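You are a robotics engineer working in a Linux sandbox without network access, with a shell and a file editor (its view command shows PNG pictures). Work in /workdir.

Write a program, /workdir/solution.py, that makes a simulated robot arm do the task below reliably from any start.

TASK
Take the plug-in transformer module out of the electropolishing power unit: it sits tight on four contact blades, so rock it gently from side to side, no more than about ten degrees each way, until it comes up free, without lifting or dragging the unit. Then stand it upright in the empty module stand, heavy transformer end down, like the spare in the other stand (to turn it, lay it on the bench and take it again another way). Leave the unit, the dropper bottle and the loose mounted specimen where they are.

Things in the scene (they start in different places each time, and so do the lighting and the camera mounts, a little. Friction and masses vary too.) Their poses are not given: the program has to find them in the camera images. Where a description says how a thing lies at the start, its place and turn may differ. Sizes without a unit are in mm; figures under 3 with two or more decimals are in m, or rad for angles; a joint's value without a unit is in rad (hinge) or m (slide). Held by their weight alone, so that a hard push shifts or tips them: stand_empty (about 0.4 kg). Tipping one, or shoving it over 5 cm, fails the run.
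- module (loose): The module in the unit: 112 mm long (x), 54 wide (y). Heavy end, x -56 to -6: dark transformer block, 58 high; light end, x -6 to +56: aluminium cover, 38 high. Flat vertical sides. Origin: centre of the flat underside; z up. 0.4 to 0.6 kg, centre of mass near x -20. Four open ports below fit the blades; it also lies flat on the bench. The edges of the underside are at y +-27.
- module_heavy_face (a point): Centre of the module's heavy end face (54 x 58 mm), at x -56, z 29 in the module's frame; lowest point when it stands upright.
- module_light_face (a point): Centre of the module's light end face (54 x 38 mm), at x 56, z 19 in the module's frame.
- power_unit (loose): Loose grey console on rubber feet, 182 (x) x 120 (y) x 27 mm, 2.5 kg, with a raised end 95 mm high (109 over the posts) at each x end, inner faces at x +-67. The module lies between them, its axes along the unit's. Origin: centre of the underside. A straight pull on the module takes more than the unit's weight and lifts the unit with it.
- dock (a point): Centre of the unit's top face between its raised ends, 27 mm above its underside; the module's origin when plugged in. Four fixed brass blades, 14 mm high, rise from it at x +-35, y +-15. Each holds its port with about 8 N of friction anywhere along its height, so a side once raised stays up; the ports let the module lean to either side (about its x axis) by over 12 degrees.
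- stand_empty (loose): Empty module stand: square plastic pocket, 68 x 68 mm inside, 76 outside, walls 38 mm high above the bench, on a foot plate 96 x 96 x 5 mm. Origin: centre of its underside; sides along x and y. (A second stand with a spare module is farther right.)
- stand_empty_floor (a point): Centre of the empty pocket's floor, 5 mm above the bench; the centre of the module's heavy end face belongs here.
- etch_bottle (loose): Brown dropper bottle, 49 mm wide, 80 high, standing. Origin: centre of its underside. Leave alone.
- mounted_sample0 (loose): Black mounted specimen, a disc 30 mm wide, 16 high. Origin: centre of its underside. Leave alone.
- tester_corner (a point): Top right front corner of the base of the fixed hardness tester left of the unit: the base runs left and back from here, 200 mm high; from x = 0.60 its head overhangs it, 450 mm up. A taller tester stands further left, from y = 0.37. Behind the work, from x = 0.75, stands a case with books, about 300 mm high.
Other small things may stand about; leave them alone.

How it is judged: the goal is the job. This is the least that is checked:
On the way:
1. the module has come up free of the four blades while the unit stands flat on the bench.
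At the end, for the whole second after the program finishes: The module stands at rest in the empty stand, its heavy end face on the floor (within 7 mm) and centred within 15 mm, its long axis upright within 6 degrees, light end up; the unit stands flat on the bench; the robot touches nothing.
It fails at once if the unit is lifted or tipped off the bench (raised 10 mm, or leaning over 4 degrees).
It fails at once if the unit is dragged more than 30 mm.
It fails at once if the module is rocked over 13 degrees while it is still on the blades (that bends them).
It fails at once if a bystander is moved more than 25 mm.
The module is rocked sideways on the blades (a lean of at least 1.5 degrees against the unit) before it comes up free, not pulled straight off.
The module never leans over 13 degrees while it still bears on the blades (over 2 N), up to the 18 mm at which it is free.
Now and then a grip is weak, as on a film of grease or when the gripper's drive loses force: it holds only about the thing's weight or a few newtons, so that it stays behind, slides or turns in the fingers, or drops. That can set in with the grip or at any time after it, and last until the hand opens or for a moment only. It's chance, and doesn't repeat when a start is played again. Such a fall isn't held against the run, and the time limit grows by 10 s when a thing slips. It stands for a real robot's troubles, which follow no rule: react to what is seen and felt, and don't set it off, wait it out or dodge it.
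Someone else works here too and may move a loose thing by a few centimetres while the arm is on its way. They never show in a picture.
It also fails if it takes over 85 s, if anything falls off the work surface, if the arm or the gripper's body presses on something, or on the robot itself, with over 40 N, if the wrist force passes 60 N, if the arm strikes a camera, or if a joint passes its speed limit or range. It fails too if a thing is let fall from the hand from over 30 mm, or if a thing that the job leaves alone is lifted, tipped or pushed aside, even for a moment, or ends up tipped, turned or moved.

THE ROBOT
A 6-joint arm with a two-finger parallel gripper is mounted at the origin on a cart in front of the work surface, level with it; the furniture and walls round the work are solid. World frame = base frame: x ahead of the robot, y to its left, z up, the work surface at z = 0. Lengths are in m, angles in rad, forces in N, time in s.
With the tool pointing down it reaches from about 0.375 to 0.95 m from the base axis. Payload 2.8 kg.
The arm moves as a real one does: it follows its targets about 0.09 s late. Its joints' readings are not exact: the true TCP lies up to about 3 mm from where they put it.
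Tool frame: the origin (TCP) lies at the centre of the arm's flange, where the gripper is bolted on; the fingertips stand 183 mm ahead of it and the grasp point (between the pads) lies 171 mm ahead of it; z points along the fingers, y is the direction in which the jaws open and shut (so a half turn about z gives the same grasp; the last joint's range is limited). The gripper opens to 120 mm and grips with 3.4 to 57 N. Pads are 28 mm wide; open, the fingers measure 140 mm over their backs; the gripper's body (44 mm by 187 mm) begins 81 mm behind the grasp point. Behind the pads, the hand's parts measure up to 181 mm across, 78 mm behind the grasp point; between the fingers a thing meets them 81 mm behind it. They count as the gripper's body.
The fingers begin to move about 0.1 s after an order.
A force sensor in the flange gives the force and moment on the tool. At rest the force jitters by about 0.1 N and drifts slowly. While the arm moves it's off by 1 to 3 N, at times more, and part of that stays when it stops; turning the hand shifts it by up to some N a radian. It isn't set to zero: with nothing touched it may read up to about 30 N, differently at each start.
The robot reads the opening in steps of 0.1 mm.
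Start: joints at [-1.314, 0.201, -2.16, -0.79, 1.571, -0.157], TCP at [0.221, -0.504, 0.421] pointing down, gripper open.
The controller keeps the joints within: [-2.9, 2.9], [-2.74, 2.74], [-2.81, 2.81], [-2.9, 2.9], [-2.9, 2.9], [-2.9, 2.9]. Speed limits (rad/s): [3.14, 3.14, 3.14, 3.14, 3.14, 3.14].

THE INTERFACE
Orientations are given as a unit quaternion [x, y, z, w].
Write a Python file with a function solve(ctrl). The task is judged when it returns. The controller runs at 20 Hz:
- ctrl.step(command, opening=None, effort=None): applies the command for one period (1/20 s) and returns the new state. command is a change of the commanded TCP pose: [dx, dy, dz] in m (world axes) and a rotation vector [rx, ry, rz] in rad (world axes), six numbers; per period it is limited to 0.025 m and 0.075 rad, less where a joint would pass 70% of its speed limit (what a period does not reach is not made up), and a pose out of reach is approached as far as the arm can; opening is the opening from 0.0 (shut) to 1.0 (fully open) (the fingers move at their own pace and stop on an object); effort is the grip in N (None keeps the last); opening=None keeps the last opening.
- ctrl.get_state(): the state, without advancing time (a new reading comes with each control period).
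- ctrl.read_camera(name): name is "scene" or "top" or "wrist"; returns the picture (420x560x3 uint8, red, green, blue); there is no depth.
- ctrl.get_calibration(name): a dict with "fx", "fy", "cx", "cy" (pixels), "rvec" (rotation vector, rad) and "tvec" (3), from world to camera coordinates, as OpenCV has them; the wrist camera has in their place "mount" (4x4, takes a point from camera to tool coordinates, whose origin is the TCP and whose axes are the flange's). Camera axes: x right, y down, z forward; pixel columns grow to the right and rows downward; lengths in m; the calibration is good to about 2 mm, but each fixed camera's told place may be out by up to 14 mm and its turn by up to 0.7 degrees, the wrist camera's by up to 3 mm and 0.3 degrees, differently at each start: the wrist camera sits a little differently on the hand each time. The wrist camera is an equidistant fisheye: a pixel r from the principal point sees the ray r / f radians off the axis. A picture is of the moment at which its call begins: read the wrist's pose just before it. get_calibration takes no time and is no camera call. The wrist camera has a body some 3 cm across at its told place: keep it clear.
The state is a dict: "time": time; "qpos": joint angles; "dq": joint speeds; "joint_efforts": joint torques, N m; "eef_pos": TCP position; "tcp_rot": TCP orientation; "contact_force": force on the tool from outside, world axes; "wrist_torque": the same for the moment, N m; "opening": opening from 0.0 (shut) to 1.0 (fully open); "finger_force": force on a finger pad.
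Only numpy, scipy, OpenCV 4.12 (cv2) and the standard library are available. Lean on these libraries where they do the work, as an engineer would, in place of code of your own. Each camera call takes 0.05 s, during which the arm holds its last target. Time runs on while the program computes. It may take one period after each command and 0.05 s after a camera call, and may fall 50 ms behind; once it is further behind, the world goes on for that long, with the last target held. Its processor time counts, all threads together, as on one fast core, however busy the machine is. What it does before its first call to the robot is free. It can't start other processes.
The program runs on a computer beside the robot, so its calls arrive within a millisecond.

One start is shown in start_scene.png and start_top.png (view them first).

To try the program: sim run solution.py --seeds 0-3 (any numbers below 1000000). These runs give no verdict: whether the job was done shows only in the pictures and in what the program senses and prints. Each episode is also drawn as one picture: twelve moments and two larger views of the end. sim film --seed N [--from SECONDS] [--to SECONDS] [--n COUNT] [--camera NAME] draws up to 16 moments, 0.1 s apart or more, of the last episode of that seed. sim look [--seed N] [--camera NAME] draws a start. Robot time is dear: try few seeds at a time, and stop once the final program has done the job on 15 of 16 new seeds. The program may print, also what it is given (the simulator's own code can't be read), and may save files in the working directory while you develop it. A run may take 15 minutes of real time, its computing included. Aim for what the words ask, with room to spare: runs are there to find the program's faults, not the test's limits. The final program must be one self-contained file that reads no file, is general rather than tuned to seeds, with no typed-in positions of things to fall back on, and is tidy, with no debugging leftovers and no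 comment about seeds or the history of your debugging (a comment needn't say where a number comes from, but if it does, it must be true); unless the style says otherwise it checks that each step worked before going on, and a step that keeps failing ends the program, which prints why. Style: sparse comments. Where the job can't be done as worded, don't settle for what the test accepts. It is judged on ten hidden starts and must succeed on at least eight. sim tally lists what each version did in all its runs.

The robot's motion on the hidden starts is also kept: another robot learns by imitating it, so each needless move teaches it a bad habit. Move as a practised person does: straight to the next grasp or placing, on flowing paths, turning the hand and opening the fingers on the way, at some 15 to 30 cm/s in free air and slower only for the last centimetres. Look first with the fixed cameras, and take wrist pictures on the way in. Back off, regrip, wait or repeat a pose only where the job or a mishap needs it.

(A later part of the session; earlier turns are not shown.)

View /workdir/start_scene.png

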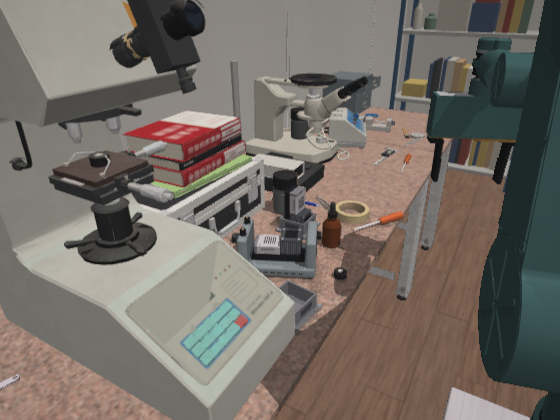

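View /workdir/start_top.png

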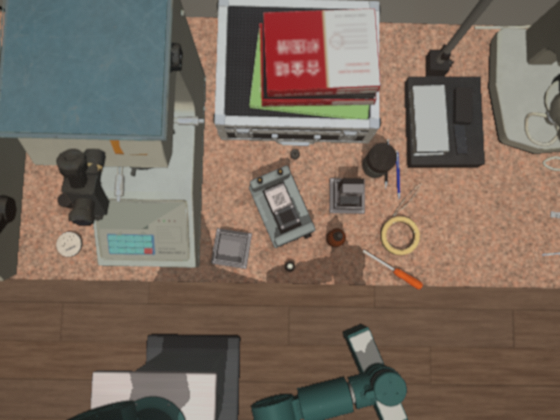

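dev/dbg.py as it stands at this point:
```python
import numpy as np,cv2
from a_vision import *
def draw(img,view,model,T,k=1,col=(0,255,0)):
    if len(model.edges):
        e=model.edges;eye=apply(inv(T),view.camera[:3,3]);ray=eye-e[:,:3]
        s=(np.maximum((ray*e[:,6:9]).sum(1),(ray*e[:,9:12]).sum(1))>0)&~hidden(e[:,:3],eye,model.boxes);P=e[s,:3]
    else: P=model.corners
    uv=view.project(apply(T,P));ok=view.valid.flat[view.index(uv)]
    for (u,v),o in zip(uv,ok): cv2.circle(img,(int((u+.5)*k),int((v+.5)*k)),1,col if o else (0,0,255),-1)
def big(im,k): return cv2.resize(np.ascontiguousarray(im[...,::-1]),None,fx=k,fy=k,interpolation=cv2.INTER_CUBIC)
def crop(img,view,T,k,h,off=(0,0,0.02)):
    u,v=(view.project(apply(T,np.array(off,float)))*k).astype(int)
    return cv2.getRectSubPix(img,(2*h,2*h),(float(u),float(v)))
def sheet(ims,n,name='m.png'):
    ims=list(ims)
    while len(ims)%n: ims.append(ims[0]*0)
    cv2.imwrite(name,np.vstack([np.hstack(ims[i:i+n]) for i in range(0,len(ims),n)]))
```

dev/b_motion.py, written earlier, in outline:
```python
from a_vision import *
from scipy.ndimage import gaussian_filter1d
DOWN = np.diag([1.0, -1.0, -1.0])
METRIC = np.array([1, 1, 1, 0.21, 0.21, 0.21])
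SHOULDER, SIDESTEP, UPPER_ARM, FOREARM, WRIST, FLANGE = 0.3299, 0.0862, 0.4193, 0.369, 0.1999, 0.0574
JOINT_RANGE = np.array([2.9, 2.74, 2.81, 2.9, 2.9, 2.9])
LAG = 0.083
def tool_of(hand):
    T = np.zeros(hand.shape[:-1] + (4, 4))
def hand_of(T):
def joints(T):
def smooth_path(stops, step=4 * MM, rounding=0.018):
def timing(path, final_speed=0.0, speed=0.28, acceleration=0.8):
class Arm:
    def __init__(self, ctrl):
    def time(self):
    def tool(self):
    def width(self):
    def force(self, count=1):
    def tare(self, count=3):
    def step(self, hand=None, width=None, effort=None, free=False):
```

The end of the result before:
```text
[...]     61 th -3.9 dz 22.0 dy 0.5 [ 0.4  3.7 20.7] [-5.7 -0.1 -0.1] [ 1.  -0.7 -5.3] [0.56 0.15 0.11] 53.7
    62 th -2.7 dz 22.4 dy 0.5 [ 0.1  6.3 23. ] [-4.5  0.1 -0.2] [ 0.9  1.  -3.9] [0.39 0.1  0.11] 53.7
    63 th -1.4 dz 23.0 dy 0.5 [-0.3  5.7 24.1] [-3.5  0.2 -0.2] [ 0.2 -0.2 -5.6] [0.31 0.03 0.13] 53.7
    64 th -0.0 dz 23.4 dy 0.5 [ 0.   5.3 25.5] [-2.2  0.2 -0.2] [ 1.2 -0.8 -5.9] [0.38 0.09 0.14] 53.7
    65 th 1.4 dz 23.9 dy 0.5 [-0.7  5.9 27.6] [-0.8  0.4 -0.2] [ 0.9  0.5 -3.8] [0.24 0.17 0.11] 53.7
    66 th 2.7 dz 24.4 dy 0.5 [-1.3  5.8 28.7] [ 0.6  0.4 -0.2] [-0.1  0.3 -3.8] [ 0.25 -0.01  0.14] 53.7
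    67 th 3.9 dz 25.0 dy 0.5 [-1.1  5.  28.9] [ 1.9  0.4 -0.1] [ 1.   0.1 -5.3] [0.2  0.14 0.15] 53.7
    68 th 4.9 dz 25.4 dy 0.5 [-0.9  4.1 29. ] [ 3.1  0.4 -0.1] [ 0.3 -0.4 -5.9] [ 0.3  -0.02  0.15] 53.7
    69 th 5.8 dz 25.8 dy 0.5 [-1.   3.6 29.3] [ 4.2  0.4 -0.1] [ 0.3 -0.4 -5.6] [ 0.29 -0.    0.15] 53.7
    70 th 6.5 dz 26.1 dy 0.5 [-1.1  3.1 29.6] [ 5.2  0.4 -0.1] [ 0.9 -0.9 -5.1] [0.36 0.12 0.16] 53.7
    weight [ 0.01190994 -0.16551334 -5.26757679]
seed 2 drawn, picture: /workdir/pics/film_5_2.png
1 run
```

```bash
cd /workdir; cat > dev/t4.py <<'E'
import pickle,time
from dbg import *
D=pickle.load(open('data/p2_0.pkl','rb'));top=fixed_view(D['top'],D['cal']['top']);out=[]
for s,im in D['pics'][:4]+D['pics'][-1:]:
    out.append(big(im,1))
out.append(big(D['top2'],1));sheet(out,3)
# texture registration
xs,ys=np.arange(.36,.8,.002),np.arange(-.7,-.05,.002);G=grid(xs,ys)
def tex(v):
    uv=v.project(G);m=sample(cv2.erode(v.bare(),np.ones((3,3))).astype('f'),uv);l=sample(v.log_light,uv)
    l=cv2.GaussianBlur(l,(0,0),1)-cv2.GaussianBlur(l,(0,0),3);return np.clip(l,-.05,.05)*m
for fn,key in(('data/p2_0.pkl',0),('data/p1_9764.pkl',1)):
  D=pickle.load(open(fn,'rb'));top=fixed_view(D['im']['top'] if key else D['top'],D['cal']['top']);a=tex(top);print(search_bench(top,UNIT,pose())[0][:3,3])
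  for s,im in ([(D['s'],D['im']['wrist'])]+D['w'] if key else D['pics'][:4]):
    T=tool_pose(s);v=View(im,D['cal']['wrist'],T@D['cal']['wrist']['mount'],top.bench_hue,T,s['opening']*120)
    b=tex(v);r=cv2.matchTemplate(np.pad(a,20),b,cv2.TM_CCORR);i=np.unravel_index(r.argmax(),r.shape)
    print((np.array(i)-20)*-2,(r.max()-r.mean())/r.std())
E
python3 dev/t4.py
```

View /workdir/m.png

```text
[ 0.513 -0.271  0.   ]
[-14  -4] 8.582783
[-16  -4] 9.115631
[-16  -4] 9.271531
[-16  -4] 8.424398
[ 0.494 -0.349  0.   ]
[12  2] 8.205936
[14  2] 9.456776
[14  0] 9.513559
[14  0] 9.354686
[14  2] 8.842131
[18  4] 9.120007
```

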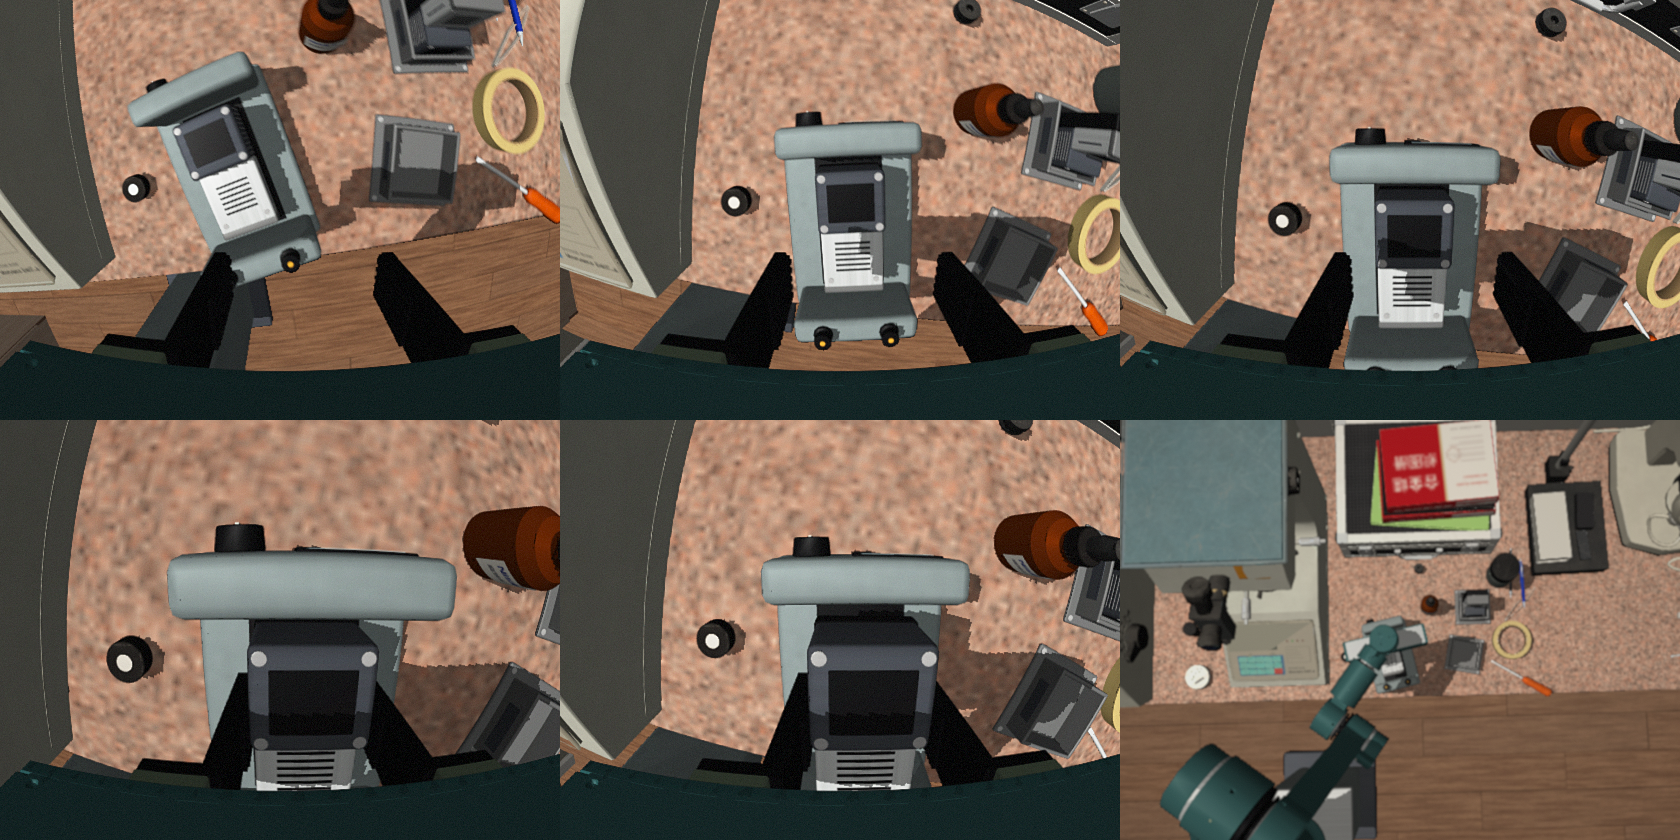

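```bash
cd /workdir; cat > dev/c_plan.py <<'E'
from b_motion import *
#BODY

# ---------------------------------------------------------------- the bench and what stands on it

CELL = 5 * MM
MAP_ORIGIN = np.array([0.2, -0.95, 0.0])
MAP = grid(MAP_ORIGIN[0] + CELL * np.arange(140), MAP_ORIGIN[1] + CELL * np.arange(220))
LAYERS = 72
FAR = 0.06
CASE_FRONT, TALL = 0.75, 0.3
UNIT_SOLID = UNIT_BOXES + [box(69, 89, -46, 46, 0, 109), box(-104, -91, -46, 46, 0, 90)]
STAND_SOLID = [box(-48, 48, -48, 48, 0, 5), box(-38, 38, -38, 38, 0, 38)]
SPARE_SOLID = STAND_SOLID + [box(-31, 31, -31, 31, 0, 118)]


def find_stands(view, unit):
    """The empty stand and the spare's: of the two, the empty one shows the plainer pocket."""
    found, taken = [], [(unit[:3, 3], 0.09)]
    for _ in range(2):
        T, score = search_bench(view, STAND, pose(), np.pi / 2, taken)
        if score < 0.55:
            raise Failure('the two stands are not both in sight')
        ticks = np.arange(-28, 29, 2) * MM
        pocket = sample(view.log_light, view.project(apply(T, grid(ticks, ticks) + 0.02 * Z)))
        found.append((np.hypot(*np.gradient(pocket)).mean(), T))
        taken.append((T[:3, 3], 0.07))
    return [T for _, T in sorted(found, key=lambda f: f[0])]


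def speckle(view, points):
    """The fine pattern of the bench top at a grid of points on it."""
    uv = view.project(points)
    light = sample(view.log_light, uv)
    fine = cv2.GaussianBlur(light, (0, 0), 1) - cv2.GaussianBlur(light, (0, 0), 3)
    return np.clip(fine, -0.05, 0.05) * sample(cv2.erode(view.bare(), np.ones((3, 3))), uv)


SPECKLE_GRID = grid(np.arange(0.3, 0.8, 2 * MM), np.arange(-0.7, -0.05, 2 * MM))


def front_edge(view):
    """x of the bench's front edge, where the lighter, speckled top begins."""
    light = np.median(sample(view.log_light, view.project(SPECKLE_GRID)), 1)
    rough = np.log(np.abs(np.diff(speckle(view, SPECKLE_GRID), axis=1)).mean(1) + 1e-4)
    rise = gaussian_filter1d(light + 0.3 * rough, 2, order=1)
    return SPECKLE_GRID[rise[:90].argmax(), 0, 0]


def registration(fixed, wrist):
    """The shift that lays the fixed camera's picture of the bench on the wrist camera's, or None."""
    match = cv2.matchTemplate(np.pad(speckle(fixed, SPECKLE_GRID), 20), speckle(wrist, SPECKLE_GRID), cv2.TM_CCORR)
    if match.max() - match.mean() <= 6 * match.std():
        return None
    return np.r_[20 - np.array(np.unravel_index(match.argmax(), match.shape)), 0] * 2 * MM


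def clutter_heights(clutter):
    """Likely heights of the unnamed things, taken to stand at most about 1.7 times as high as they are wide."""
    inside = cv2.distanceTransform(clutter, cv2.DIST_L2, 5) * CELL
    heights = np.where(clutter > 0, 0.025, 0.0)
    for radius, height in ((0.012, 0.045), (0.02, 0.095), (0.033, 0.17), (0.06, TALL)):
        near = cv2.distanceTransform((inside < radius).astype(np.uint8), cv2.DIST_L2, 5) * CELL < 1.5 * radius
        heights[near & (clutter > 0)] = height
    return heights


def distance_field(heights, things):
    """Distance to the nearest thing on the bench, on a grid in x, y and z."""
    heights = np.where(MAP[..., 0] >= CASE_FRONT, TALL, heights)
    for T, boxes in things:
        for b in boxes:
            points = apply(T, corners(b))
            outline = cv2.convexHull(np.round((points - MAP_ORIGIN)[:, 1::-1] / CELL * 16).astype(np.int32))
            inside = cv2.fillConvexPoly(np.zeros(heights.shape, np.uint8), outline, 1, shift=4) > 0
            heights[inside] = np.maximum(heights[inside], points[:, 2].max())
    levels = np.round(heights / CELL).astype(int)
    field = np.full((LAYERS,) + heights.shape, FAR ** 2, np.float32)
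    for level in np.unique(levels[levels > 0]):
        flat = np.square(cv2.distanceTransform((levels != level).astype(np.uint8), cv2.DIST_L2, 5) * np.float32(CELL))
        top = min(LAYERS, level + int(FAR / CELL))
        above = np.square(np.maximum(np.arange(top) - level, 0) * CELL).astype(np.float32)
        np.minimum(field[:top], flat + above[:, None, None], out=field[:top])
    return np.sqrt(field)


def spheres(points, radius):
    points = np.unique(np.atleast_2d(points), axis=0)
    return np.c_[points, np.full(len(points), radius)]


BODY_SPHERES = np.vstack([spheres(box_surface(box(-16, 16, -88, 88, 30, 87), 35 * MM)[0], 8 * MM), spheres(-0.005 * Z, 0.042)])
MODULE_SPHERES = np.vstack([spheres(box_surface(b + [[5 * MM], [-5 * MM]], 30 * MM)[0], 5 * MM) for b in MODULE.boxes])


def finger_spheres(width):
    w = width / 2 + 5
    return spheres(np.array(list(itertools.product((-8, 8), (-w, w), (110, 135, 158, 177)))) * MM, 6 * MM)


def arm_spheres(tools):
    """Centres of spheres of 48 mm radius round the wrist and forearm, and the joint angles."""
    q, centre, link, side, elbow = joints(tools)
    knuckle = centre - WRIST * link
    forearm = knuckle - 0.1 * side
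    points = [centre, centre - 0.035 * tools[..., :3, 2]] + [centre - d * link for d in (0.05, 0.1, 0.15)]
    points += [knuckle + d * side for d in (0.01, -0.055, -0.12)] + [forearm + u * (elbow - forearm) for u in (0.2, 0.45, 0.7)]
    return np.stack(points, -2), q


# ---------------------------------------------------------------- grasps and plans

UPRIGHT = np.array([[0.0, 0, -1], [0, 1, 0], [1, 0, 0]])
IN_STAND = [pose(rot(k * np.pi / 2 * Z), POCKET_FLOOR * Z) @ pose(UPRIGHT, -UPRIGHT @ [-56 * MM, 0, 29 * MM]) for k in range(4)]
OPEN_MARGIN = 26


def resting(matrix):
    return pose(matrix, -(MODULE.corners @ matrix[2]).min() * Z)


RESTS = [resting(m) for m in (np.eye(3), UPRIGHT, rot(np.pi / 2 * X), rot(-np.pi / 2 * X), rot(np.pi * X))]


def nearest_rest(M):
    return max(RESTS, key=lambda rest: rest[2, :3] @ M[2, :3])


class Grasp:
    """A tool frame in the module's frame, from the grasp point (mm), the way to the wrist and the jaws' axis."""

    def __init__(self, point, back, jaws, width, cost=0.0):
        back = back / np.linalg.norm(back)
        self.tool = pose(np.c_[np.cross(back, jaws), jaws, -back], np.array(point) * MM + GRASP * back)
        self.width, self.cost = width, cost


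def lifting_grasps(M):
    """From above and over the centre of mass. The camera does best on the heavy side."""
    up = M[2, :3]
    jaws, point, width = (Y, (-19, 0, 31), 54) if abs(up[1]) < 0.7 else (Z, (-27, 0, 29), 58)
    if up[0] > 0.7:
        point = (25, 0, 21)
    grasps = [Grasp(point, up - jaws * (up @ jaws), sign * jaws, width) for sign in (1, -1)]
    for grasp in grasps:
        grasp.cost = 1.5 if grasp.tool[0, 0] > 0 else 0.0
    return grasps


def turning_grasps(M):
    """Slanting over the light end, so that a quarter turn of the hand stands the module up."""
    up = M[2, :3]
    if up[0] > 0.7:
        return [Grasp((25, 0, 21), X, sign * Y, 54) for sign in (1, -1)]
    if abs(up[1]) < 0.7:
        jaws, top, width = Y, np.sign(up[2]) * Z, 54
        points = [((x, 0, 26 if up[2] > 0 else 19), cost) for x, cost in ((10, 0), (26, 0.8))]
    else:
        jaws, top, width, points = Z, np.sign(up[1]) * Y, 38, [((24, 0, 19), 0)]
    grasps = []
    for (point, cost), slant, sign in itertools.product(points, np.radians([35, 47, 58]), (1, -1)):
        grasps.append(Grasp(point, np.sin(slant) * X + np.cos(slant) * top, sign * jaws, width, cost))
        grasps[-1].cost += 1.0 if grasps[-1].tool[0, 0] > 0 else 0.0
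    return grasps


def travel(a, b):
    """Rough seconds of motion between hand poses."""
    return np.linalg.norm((a - b) * METRIC, axis=-1) / 0.25


def risk(room, wanted=0.028):
    """What a clearance costs, in seconds of detour."""
    return 4 * np.square(np.maximum(1 - room / wanted, 0)) + 20 * np.clip(1 - room / (7 * MM), 0, 3)


TOO_RISKY = 30


class Planner:
    def __init__(self, field, edge, camera):
        self.field, self.edge = field, edge
        self.hand = np.vstack([BODY_SPHERES, spheres(camera, 0.022), spheres(camera * [0.55, 1, 1], 0.022)])

    def distance(self, points):
        size = self.field.shape
        x, y, z = (np.clip((points[..., k] - MAP_ORIGIN[k]) / CELL + 0.5, 0, n - 1).astype(np.int32)
                   for k, n in enumerate(size[1:] + size[:1]))
        return self.field.take((z * size[1] + x) * size[2] + y)

    def room(self, frames, balls, bench=False):
        """Clearance of spheres carried by each of the frames, from the things and, if asked, from the bench."""
        points = (frames[:, :3].reshape(-1, 4).astype(np.float32) @ np.c_[balls[:, :3], np.ones(len(balls))].T.astype(np.float32))
        points = points.reshape(len(frames), 3, -1).transpose(0, 2, 1)
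        distance = self.distance(points)
        if bench:
            distance = np.minimum(distance, points[..., 2])
        return (distance - balls[:, 3]).min(1)

    def arm_risk(self, tools):
        points, q = arm_spheres(tools)
        arm = np.minimum(self.distance(points) * 1.25, points[..., 2] - 0.03).min(1) - 0.048
        limit = np.minimum((JOINT_RANGE - np.abs(q)).min(1), np.minimum(-q[:, 2] - 0.3, np.sin(q[:, 4]) - 0.25))
        return risk(np.minimum(arm, self.room(tools, self.hand, True))) + risk(limit * 0.1)

    def hand_risk(self, tools, width):
        return self.arm_risk(tools) + risk(self.room(tools, finger_spheres(width + OPEN_MARGIN)), 0.018)

    def placings(self, stand, held, width):
        """Hand poses and costs of the four ways to stand the module in the pocket."""
        tools = stand @ np.array(IN_STAND) @ held
        return hand_of(tools), self.hand_risk(tools, width) + 0.3 * self.arm_risk(pose(position=0.06 * Z) @ tools)

    def turnings(self, modules, hands, grasp, stand):
        """Cost of taking each module pose with the grasp, coming from each hand pose, and standing it up."""
        ends, end_costs = self.placings(stand, grasp.tool, grasp.width)
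        if end_costs.min() > TOO_RISKY:
            return np.full(len(modules), np.inf)
        tools = modules @ grasp.tool
        picks = hand_of(tools)
        onward = (travel(picks[:, None], ends) + end_costs).min(1)
        return grasp.cost + travel(hands, picks) + self.hand_risk(tools, grasp.width) + onward

    def lay_down(self, hand, held, width, rest, stand, haste=1.0):
        """Generator: works in small pieces, and returns the best pose on the bench for the module and its cost."""
        spots = WORK_AREA[self.distance(WORK_AREA) > 0.03]
        spots = spots[np.round(spots[:, :2].sum(1) / 0.008) % 2 == 0]
        middle = shifted(rest, -apply(rest, 29 * MM * Z) * [1, 1, 0])
        poses, costs = [], []
        for yaws in np.arange(0, 2 * np.pi, np.pi / 12).reshape(4, -1):
            M = np.vstack([np.tile(pose(rot(yaw * Z)) @ middle, (len(spots), 1, 1)) for yaw in yaws])
            M[:, :3, 3] += np.tile(spots, (len(yaws), 1))
            margin = (M[:, 0, :3] @ MODULE.corners.T).min(1) + M[:, 0, 3] - self.edge
            cost = risk(self.room(M, MODULE_SPHERES)) + risk(margin - 0.005, 0.04)
            poses.append(M[cost < 12])
            costs.append(cost[cost < 12])
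            yield
        M, cost = np.vstack(poses), np.concatenate(costs)
        if not len(M):
            return None, np.inf
        keep = np.random.default_rng(0).permutation(len(M))[:2000]
        M, cost = M[keep], cost[keep]
        hands = hand_of(M @ held)
        cost += haste * travel(hand, hands) + self.hand_risk(M @ held, width)
        keep = np.argsort(cost)[:1200]
        M, cost, hands = M[keep], cost[keep], hands[keep]
        onward = np.full(len(M), 2.0 * TOO_RISKY)
        for grasp in turning_grasps(rest):
            yield
            onward = np.minimum(onward, self.turnings(M, hands, grasp, stand))
        best = (cost + onward).argmin()
        return M[best], cost[best]

    def route(self, start, goal, rise, drop, width, held=None):
        """The cheapest path that leaves upward by at least `rise` and arrives downward from at least `drop`."""
        load = finger_spheres(width)
        if held is not None:
            load = np.vstack([load, np.c_[apply(inv(held), MODULE_SPHERES[:, :3]), MODULE_SPHERES[:, 3]]])
        up, best, best_cost = np.r_[Z, 0, 0, 0], None, np.inf
        for bulge in (0 * X, -0.05 * Y, -0.05 * X, 0.05 * Y):
            options = []
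            for a, b in itertools.product((0, 0.03, 0.06, 0.1), repeat=2):
                out, into = start + (rise + a) * up, goal + (drop + b) * up
                options.append([start, out, (out + into) / 2 + np.r_[bulge, 0, 0, 0], into, goal])
            paths = [smooth_path(stops, 0.014) for stops in options]
            tools = tool_of(np.vstack(paths))
            rooms = self.room(tools, load, True)
            risks = np.split(self.arm_risk(tools) + risk(rooms), np.cumsum([len(p) for p in paths]))
            for stops, path, path_risk in zip(options, paths, risks):
                cost = travel(path[1:], path[:-1]).sum() + 0.25 * path_risk.sum()
                if cost < best_cost:
                    best, best_cost, worst = stops, cost, path_risk[2:-2].max(initial=0)
            if worst < 12:
                break
        return smooth_path(best), worst
E
cat > dev/t_plan.py <<'E'
import pickle,time,sys
from dbg import *
from c_plan import *
np.set_printoptions(precision=2,suppress=True,linewidth=200)
D=pickle.load(open('data/p0.pkl','rb'));c=D['cal']['top'];out=[];cam=D['cal']['wrist']['mount'][:3,3];h0=hand_of(tool_pose(D['s']))
for s in range(48):
    im=cv2.imread(f'data/top/{s}.png')[...,::-1]
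    v=fixed_view(im,c);U,su=search_bench(v,UNIT,pose());S,S2=find_stands(v,U);edge=front_edge(v)
    t0=time.process_time()
    th=[(U,UNIT_SOLID),(S,STAND_SOLID),(S2,SPARE_SOLID)]
    for T,b in th: v.cover(T,b,.005)
    at=v.pixels(MAP);cl=((v.bare().take(at)==0)&(v.valid.take(at)>0)&(MAP[...,0]>edge)).astype(np.uint8)
    Hh=clutter_heights(cl);P=Planner(distance_field(Hh,th),edge,cam);t1=time.process_time()
    M=U@DOCKED
    gs=lifting_grasps(M);cs=[g.cost+travel(h0,hand_of(M@g.tool))+P.arm_risk((M@g.tool)[None])[0] for g in gs];g=gs[np.argmin(cs)];h1=hand_of(M@g.tool)
    gen=P.lay_down(h1,g.tool,54,RESTS[0],S);ch=[]
    while 1:
        t=time.process_time()
        try: next(gen);ch.append(time.process_time()-t)
        except StopIteration as e: L,cost=e.value;break
    h2=hand_of(L@g.tool);tg=turning_grasps(L);cc=[P.turnings(L[None],h2[None],x,S)[0] for x in tg];g2=tg[np.argmin(cc)];h3=hand_of(L@g2.tool)
    e,ec=P.placings(S,g2.tool,54);k=np.argmin(ec+travel(h3,e));t=time.process_time()
    r=[P.route(h0,h1,0,.11,80),P.route(h1,h2,.05,.03,54,g.tool),P.route(h3,e[k],.03,.06,54,g2.tool)];tr=(time.process_time()-t)/3
    print(s,'edge %.3f'%edge,np.array(cs),'lay %.1f turn %.1f g%d pl %.1f'%(cost,min(cc),np.argmin(cc),ec[k]),'yaws',np.array([h1[3],h2[3],h3[3],e[k][3]]),'routes',np.array([x[1] for x in r]),np.array([timing(x[0])[0][-1] for x in r]),'cpu %.0f %.0f %.0f'%((t1-t0)*1e3,max(ch)*1e3,tr*1e3))
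    o=big(im,1);Hc=cv2.applyColorMap(np.uint8(Hh/.3*255),cv2.COLORMAP_JET)
    if s<12: cv2.imwrite(f'/tmp/h{s}.png',Hc[::-1,::-1])
    draw(o,v,MODULE,L)
    for hh,col in((h3,(0,255,255)),(e[k],(255,0,255))):
        T=tool_of(hh);pts=np.vstack([apply(T,P.hand[:,:3]),arm_spheres(T)[0]]);pts[:,2]=0
        for u in v.project(pts):cv2.circle(o,tuple(u.astype(int)),1,col,-1)
    cv2.line(o,*[tuple(u) for u in v.project(np.array([[edge,0,0],[edge,-.7,0]])).astype(int)],(255,255,255))
    out.append(cv2.resize(o[120:320,180:430],None,fx=1.1,fy=1.1))
sheet(out,6);sheet([cv2.resize(cv2.imread(f'/tmp/h{s}.png'),None,fx=2,fy=2) for s in range(9)],3,'m2.png')
E
OPENBLAS_NUM_THREADS=1 python3 dev/t_plan.py
```

View /workdir/m.png

View /workdir/m2.png

```text
0 edge 0.390 [2.72 4.17] lay 1.7 turn 3.9 g0 pl 0.8 yaws [ 0.46  0.26  0.26 -1.39] routes [ 0.51  5.88 40.35] [2.87 2.73 3.  ] cpu 30 7 10
1 edge 0.420 [3.86 4.05] lay 1.2 turn 3.6 g2 pl 0.8 yaws [2.01 1.57 1.57 1.49] routes [ 0.51  2.35 40.35] [3.94 2.14 2.47] cpu 19 9 15
2 edge 0.416 [2.63 4.34] lay 2.3 turn 3.9 g4 pl 0.8 yaws [ 0.2   0.26  0.26 -0.18] routes [ 0.51  2.16 40.35] [2.79 3.31 2.83] cpu 17 9 15
3 edge 0.412 [ 2.52 15.23] lay 2.0 turn 4.3 g0 pl 1.5 yaws [-0.85 -1.57 -1.57 -1.91] routes [ 0.51  2.35 40.35] [2.68 2.36 2.55] cpu 18 10 12
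4 edge 0.382 [3.21 4.12] lay 2.4 turn 4.7 g4 pl 0.8 yaws [ 1.05  0.52  0.52 -0.26] routes [ 0.51  2.35 40.35] [3.33 3.35 3.85] cpu 18 8 17
5 edge 0.400 [2.94 4.01] lay 2.2 turn 4.9 g0 pl 0.8 yaws [ 0.85  0.    0.   -2.01] routes [ 0.51  5.88 40.35] [3.08 3.07 4.35] cpu 17 7 12
6 edge 0.414 [2.97 4.38] lay 2.6 turn 3.9 g2 pl 0.9 yaws [-2.82 -2.36 -2.36 -1.77] routes [ 0.51  2.35 40.35] [3.11 3.58 2.72] cpu 14 7 10
7 edge 0.416 [33.69 10.07] lay 2.9 turn 5.8 g3 pl 0.9 yaws [-0.2   1.05  1.05  1.83] routes [ 1.87  3.71 40.35] [2.96 3.79 3.61] cpu 15 7 11
8 edge 0.398 [2.57 4.38] lay 2.3 turn 3.5 g0 pl 0.8 yaws [-2.42 -2.88 -2.88 -3.14] routes [ 0.51  2.35 40.35] [2.73 3.32 2.61] cpu 23 8 10
9 edge 0.404 [ 2.25 40.63] lay 2.4 turn 3.9 g4 pl 0.8 yaws [-0.85  0.26  0.26  0.26] routes [ 0.51  2.35 40.35] [2.43 3.38 2.77] cpu 14 6 9
10 edge 0.412 [2.97 4.33] lay 2.5 turn 3.6 g0 pl 0.8 yaws [-2.88 -2.62 -2.62 -2.76] routes [ 0.51  2.35 40.35] [3.11 3.49 2.83] cpu 16 7 11
11 edge 0.376 [2.98 3.72] lay 2.2 turn 5.3 g2 pl 0.9 yaws [ 1.13  0.26  0.26 -1.97] routes [ 0.51  2.35 40.35] [3.12 3.09 4.6 ] cpu 15 7 12
12 edge 0.402 [2.6  4.84] lay 2.5 turn 4.0 g0 pl 0.8 yaws [-0.12 -0.79 -0.79 -2.36] routes [ 0.51  2.16 40.35] [2.76 3.51 3.18] cpu 16 7 11
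13 edge 0.420 [2.39 5.23] lay 2.3 turn 4.6 g0 pl 0.8 yaws [-1.19 -1.05 -1.05 -2.15] routes [ 0.51  5.88 40.35] [2.56 3.15 3.72] cpu 14 6 11
14 edge 0.386 [2.78 4.09] lay 2.3 turn 4.8 g2 pl 0.8 yaws [ 0.6   0.    0.   -1.17] routes [ 0.51  2.35 40.35] [2.94 3.33 4.22] cpu 16 7 12
15 edge 0.400 [2.83 3.89] lay 2.2 turn 4.5 g2 pl 0.8 yaws [-3.14 -2.36 -2.36 -3.  ] routes [ 0.51  2.16 40.35] [2.98 3.2  3.76] cpu 14 7 11
16 edge 0.410 [2.28 4.76] lay 2.0 turn 4.7 g4 pl 0.8 yaws [-0.26  0.26  0.26 -0.79] routes [ 0.51  5.88 40.35] [2.45 3.04 4.04] cpu 16 7 11
17 edge 0.416 [2.7  4.59] lay 2.1 turn 5.1 g4 pl 0.8 yaws [ 0.    0.26  0.26 -1.45] routes [ 0.51  2.16 40.35] [2.86 3.15 4.3 ] cpu 14 6 12
18 edge 0.402 [2.23 4.71] lay 2.5 turn 3.6 g0 pl 0.8 yaws [-1.75 -1.57 -1.57 -1.71] routes [ 0.51  2.16 40.35] [2.41 3.06 2.78] cpu 15 7 10
19 edge 0.400 [2.37 4.39] lay 2.0 turn 4.9 g2 pl 0.8 yaws [-0.08  0.26  0.26 -1.37] routes [ 0.51  2.16 40.35] [2.54 3.06 4.23] cpu 17 9 16
20 edge 0.406 [2.88 3.95] lay 2.3 turn 3.6 g0 pl 0.8 yaws [-3.14 -2.88 -2.88 -2.76] routes [ 0.51  2.16 40.35] [3.03 2.9  2.82] cpu 19 9 14
21 edge 0.386 [12.49 14.01] lay 2.0 turn 3.6 g0 pl 0.8 yaws [-2.7  -1.57 -1.57 -2.03] routes [ 2.1   3.94 40.35] [3.06 2.83 2.71] cpu 16 9 11
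22 edge 0.386 [2.01 4.93] lay 2.5 turn 5.2 g4 pl 0.8 yaws [-1.31  0.26  0.26 -1.43] routes [ 0.51  5.88 40.35] [2.18 3.51 4.45] cpu 16 7 13
23 edge 0.414 [2.41 4.54] lay 2.2 turn 4.7 g0 pl 1.1 yaws [-2.09 -2.09 -2.09 -1.89] routes [ 0.51  2.35 40.35] [2.58 2.84 3.82] cpu 14 8 11
24 edge 0.412 [3.33 4.32] lay 2.3 turn 5.3 g2 pl 1.8 yaws [ 0.99  1.31  1.31 -0.46] routes [ 0.51  5.88 41.15] [3.35 2.28 3.48] cpu 15 7 11
25 edge 0.408 [2.32 4.35] lay 1.9 turn 4.6 g2 pl 0.8 yaws [-2.23 -2.36 -2.36 -1.31] routes [ 0.51  2.35 40.35] [2.5  2.75 3.94] cpu 19 9 17
26 edge 0.396 [40.51 41.2 ] lay 2.7 turn 4.6 g4 pl 0.8 yaws [ 1.39  0.26  0.26 -0.44] routes [25.26 26.92 40.35] [3.67 3.53 3.44] cpu 20 7 33
27 edge 0.418 [3.12 4.34] lay 2.3 turn 5.2 g4 pl 0.8 yaws [ 0.73  0.26  0.26 -1.71] routes [ 0.51  2.35 40.35] [3.25 3.27 4.51] cpu 15 7 12
28 edge 0.404 [2.56 4.5 ] lay 2.7 turn 4.9 g0 pl 1.0 yaws [-2.28 -1.57 -1.57 -2.7 ] routes [ 0.51  2.35 40.49] [2.72 3.14 3.79] cpu 16 7 12
29 edge 0.384 [39.65 70.73] lay 1.2 turn 4.7 g6 pl 0.9 yaws [-0.26 -0.26 -0.26 -1.69] routes [25.26 30.64 40.35] [3.23 2.2  2.91] cpu 14 7 19
30 edge 0.414 [51.89  3.81] lay 2.5 turn 4.7 g1 pl 0.8 yaws [-0.46  0.52  0.52  0.97] routes [ 0.51  2.35 40.35] [2.49 3.46 2.98] cpu 17 7 10
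31 edge 0.404 [4.38 6.82] lay 1.9 turn 3.3 g0 pl 0.8 yaws [-1.63 -1.57 -1.57 -1.97] routes [ 2.25  3.9  40.35] [2.8  2.23 2.44] cpu 15 6 9
32 edge 0.396 [2.48 6.76] lay 2.3 turn 4.3 g4 pl 0.8 yaws [-0.26  0.26  0.26  1.75] routes [ 0.51  2.35 40.35] [2.65 3.29 3.2 ] cpu 15 7 12
33 edge 0.378 [2.62 4.04] lay 3.5 turn 3.5 g2 pl 0.8 yaws [-2.8   0.26  0.26  0.32] routes [ 0.51  2.35 40.35] [2.78 4.34 2.57] cpu 23 8 10
34 edge 0.420 [2.52 4.84] lay 2.6 turn 5.9 g4 pl 1.7 yaws [-1.83 -2.36 -2.36 -1.51] routes [ 0.51  2.35 40.35] [2.69 3.56 3.93] cpu 22 7 13
35 edge 0.396 [2.53 3.95] lay 4.2 turn 4.9 g0 pl 0.8 yaws [-2.8   0.    0.   -1.37] routes [ 0.51  2.35 40.35] [2.7  3.77 2.85] cpu 15 7 11
36 edge 0.384 [77.62  3.84] lay 2.6 turn 4.7 g1 pl 0.8 yaws [-0.6   0.26  0.26  0.06] routes [ 0.51  2.35 40.35] [2.52 3.58 2.92] cpu 19 7 11
37 edge 0.390 [2.92 4.07] lay 2.9 turn 4.1 g2 pl 0.8 yaws [-3.08 -2.36 -2.36 -3.14] routes [ 0.51  2.16 40.35] [3.06 3.52 3.1 ] cpu 18 8 13
38 edge 0.382 [3.28 3.6 ] lay 2.6 turn 4.0 g4 pl 0.8 yaws [ 1.57  0.52  0.52 -0.18] routes [ 0.51  2.16 40.35] [3.4  3.53 2.87] cpu 17 8 15
39 edge 0.416 [2.75 3.86] lay 2.3 turn 5.2 g8 pl 0.7 yaws [-3.08 -2.36 -2.36 -1.63] routes [ 0.51  2.16 40.35] [2.9  2.89 3.65] cpu 17 8 14
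40 edge 0.392 [5.36 4.03] lay 2.7 turn 5.8 g3 pl 0.9 yaws [-0.26  0.79  0.79  1.25] routes [ 0.51  2.35 40.35] [2.7  3.65 3.89] cpu 18 8 12
41 edge 0.378 [2.85 4.14] lay 2.6 turn 3.5 g0 pl 0.8 yaws [-2.94 -2.09 -2.09 -1.83] routes [ 0.51  2.35 40.35] [3.   3.54 2.63] cpu 14 8 12
42 edge 0.380 [3.35 3.72] lay 2.3 turn 5.1 g2 pl 0.9 yaws [ 1.57  0.52  0.52 -1.31] routes [ 0.51  2.16 40.35] [3.46 3.15 4.43] cpu 17 8 15
43 edge 0.414 [2.53 4.19] lay 2.9 turn 3.6 g0 pl 0.8 yaws [ 0.26 -1.31 -1.31 -1.89] routes [ 0.51  2.35 40.35] [2.7  3.5  2.81] cpu 19 11 12
44 edge 0.402 [3.5  3.71] lay 2.6 turn 5.3 g2 pl 0.9 yaws [ 1.77  0.26  0.26 -1.75] routes [ 0.51  2.35 40.35] [3.6  3.58 4.43] cpu 20 10 17
45 edge 0.386 [2.58 4.11] lay 2.3 turn 5.1 g2 pl 1.2 yaws [-2.7  -2.36 -2.36 -1.49] routes [ 0.51  2.35 40.35] [2.74 2.89 3.93] cpu 15 7 12
46 edge 0.414 [2.31 5.14] lay 3.8 turn 3.9 g0 pl 0.8 yaws [-1.25 -1.57 -1.57 -2.8 ] routes [ 0.51  2.35 40.35] [2.49 3.2  3.05] cpu 15 7 11
47 edge 0.410 [19.88 22.41] lay 2.7 turn 4.5 g2 pl 0.9 yaws [-1.49 -2.09 -2.09 -1.63] routes [17.73 19.97 40.35] [2.84 3.42 3.39] cpu 15 7 21
```

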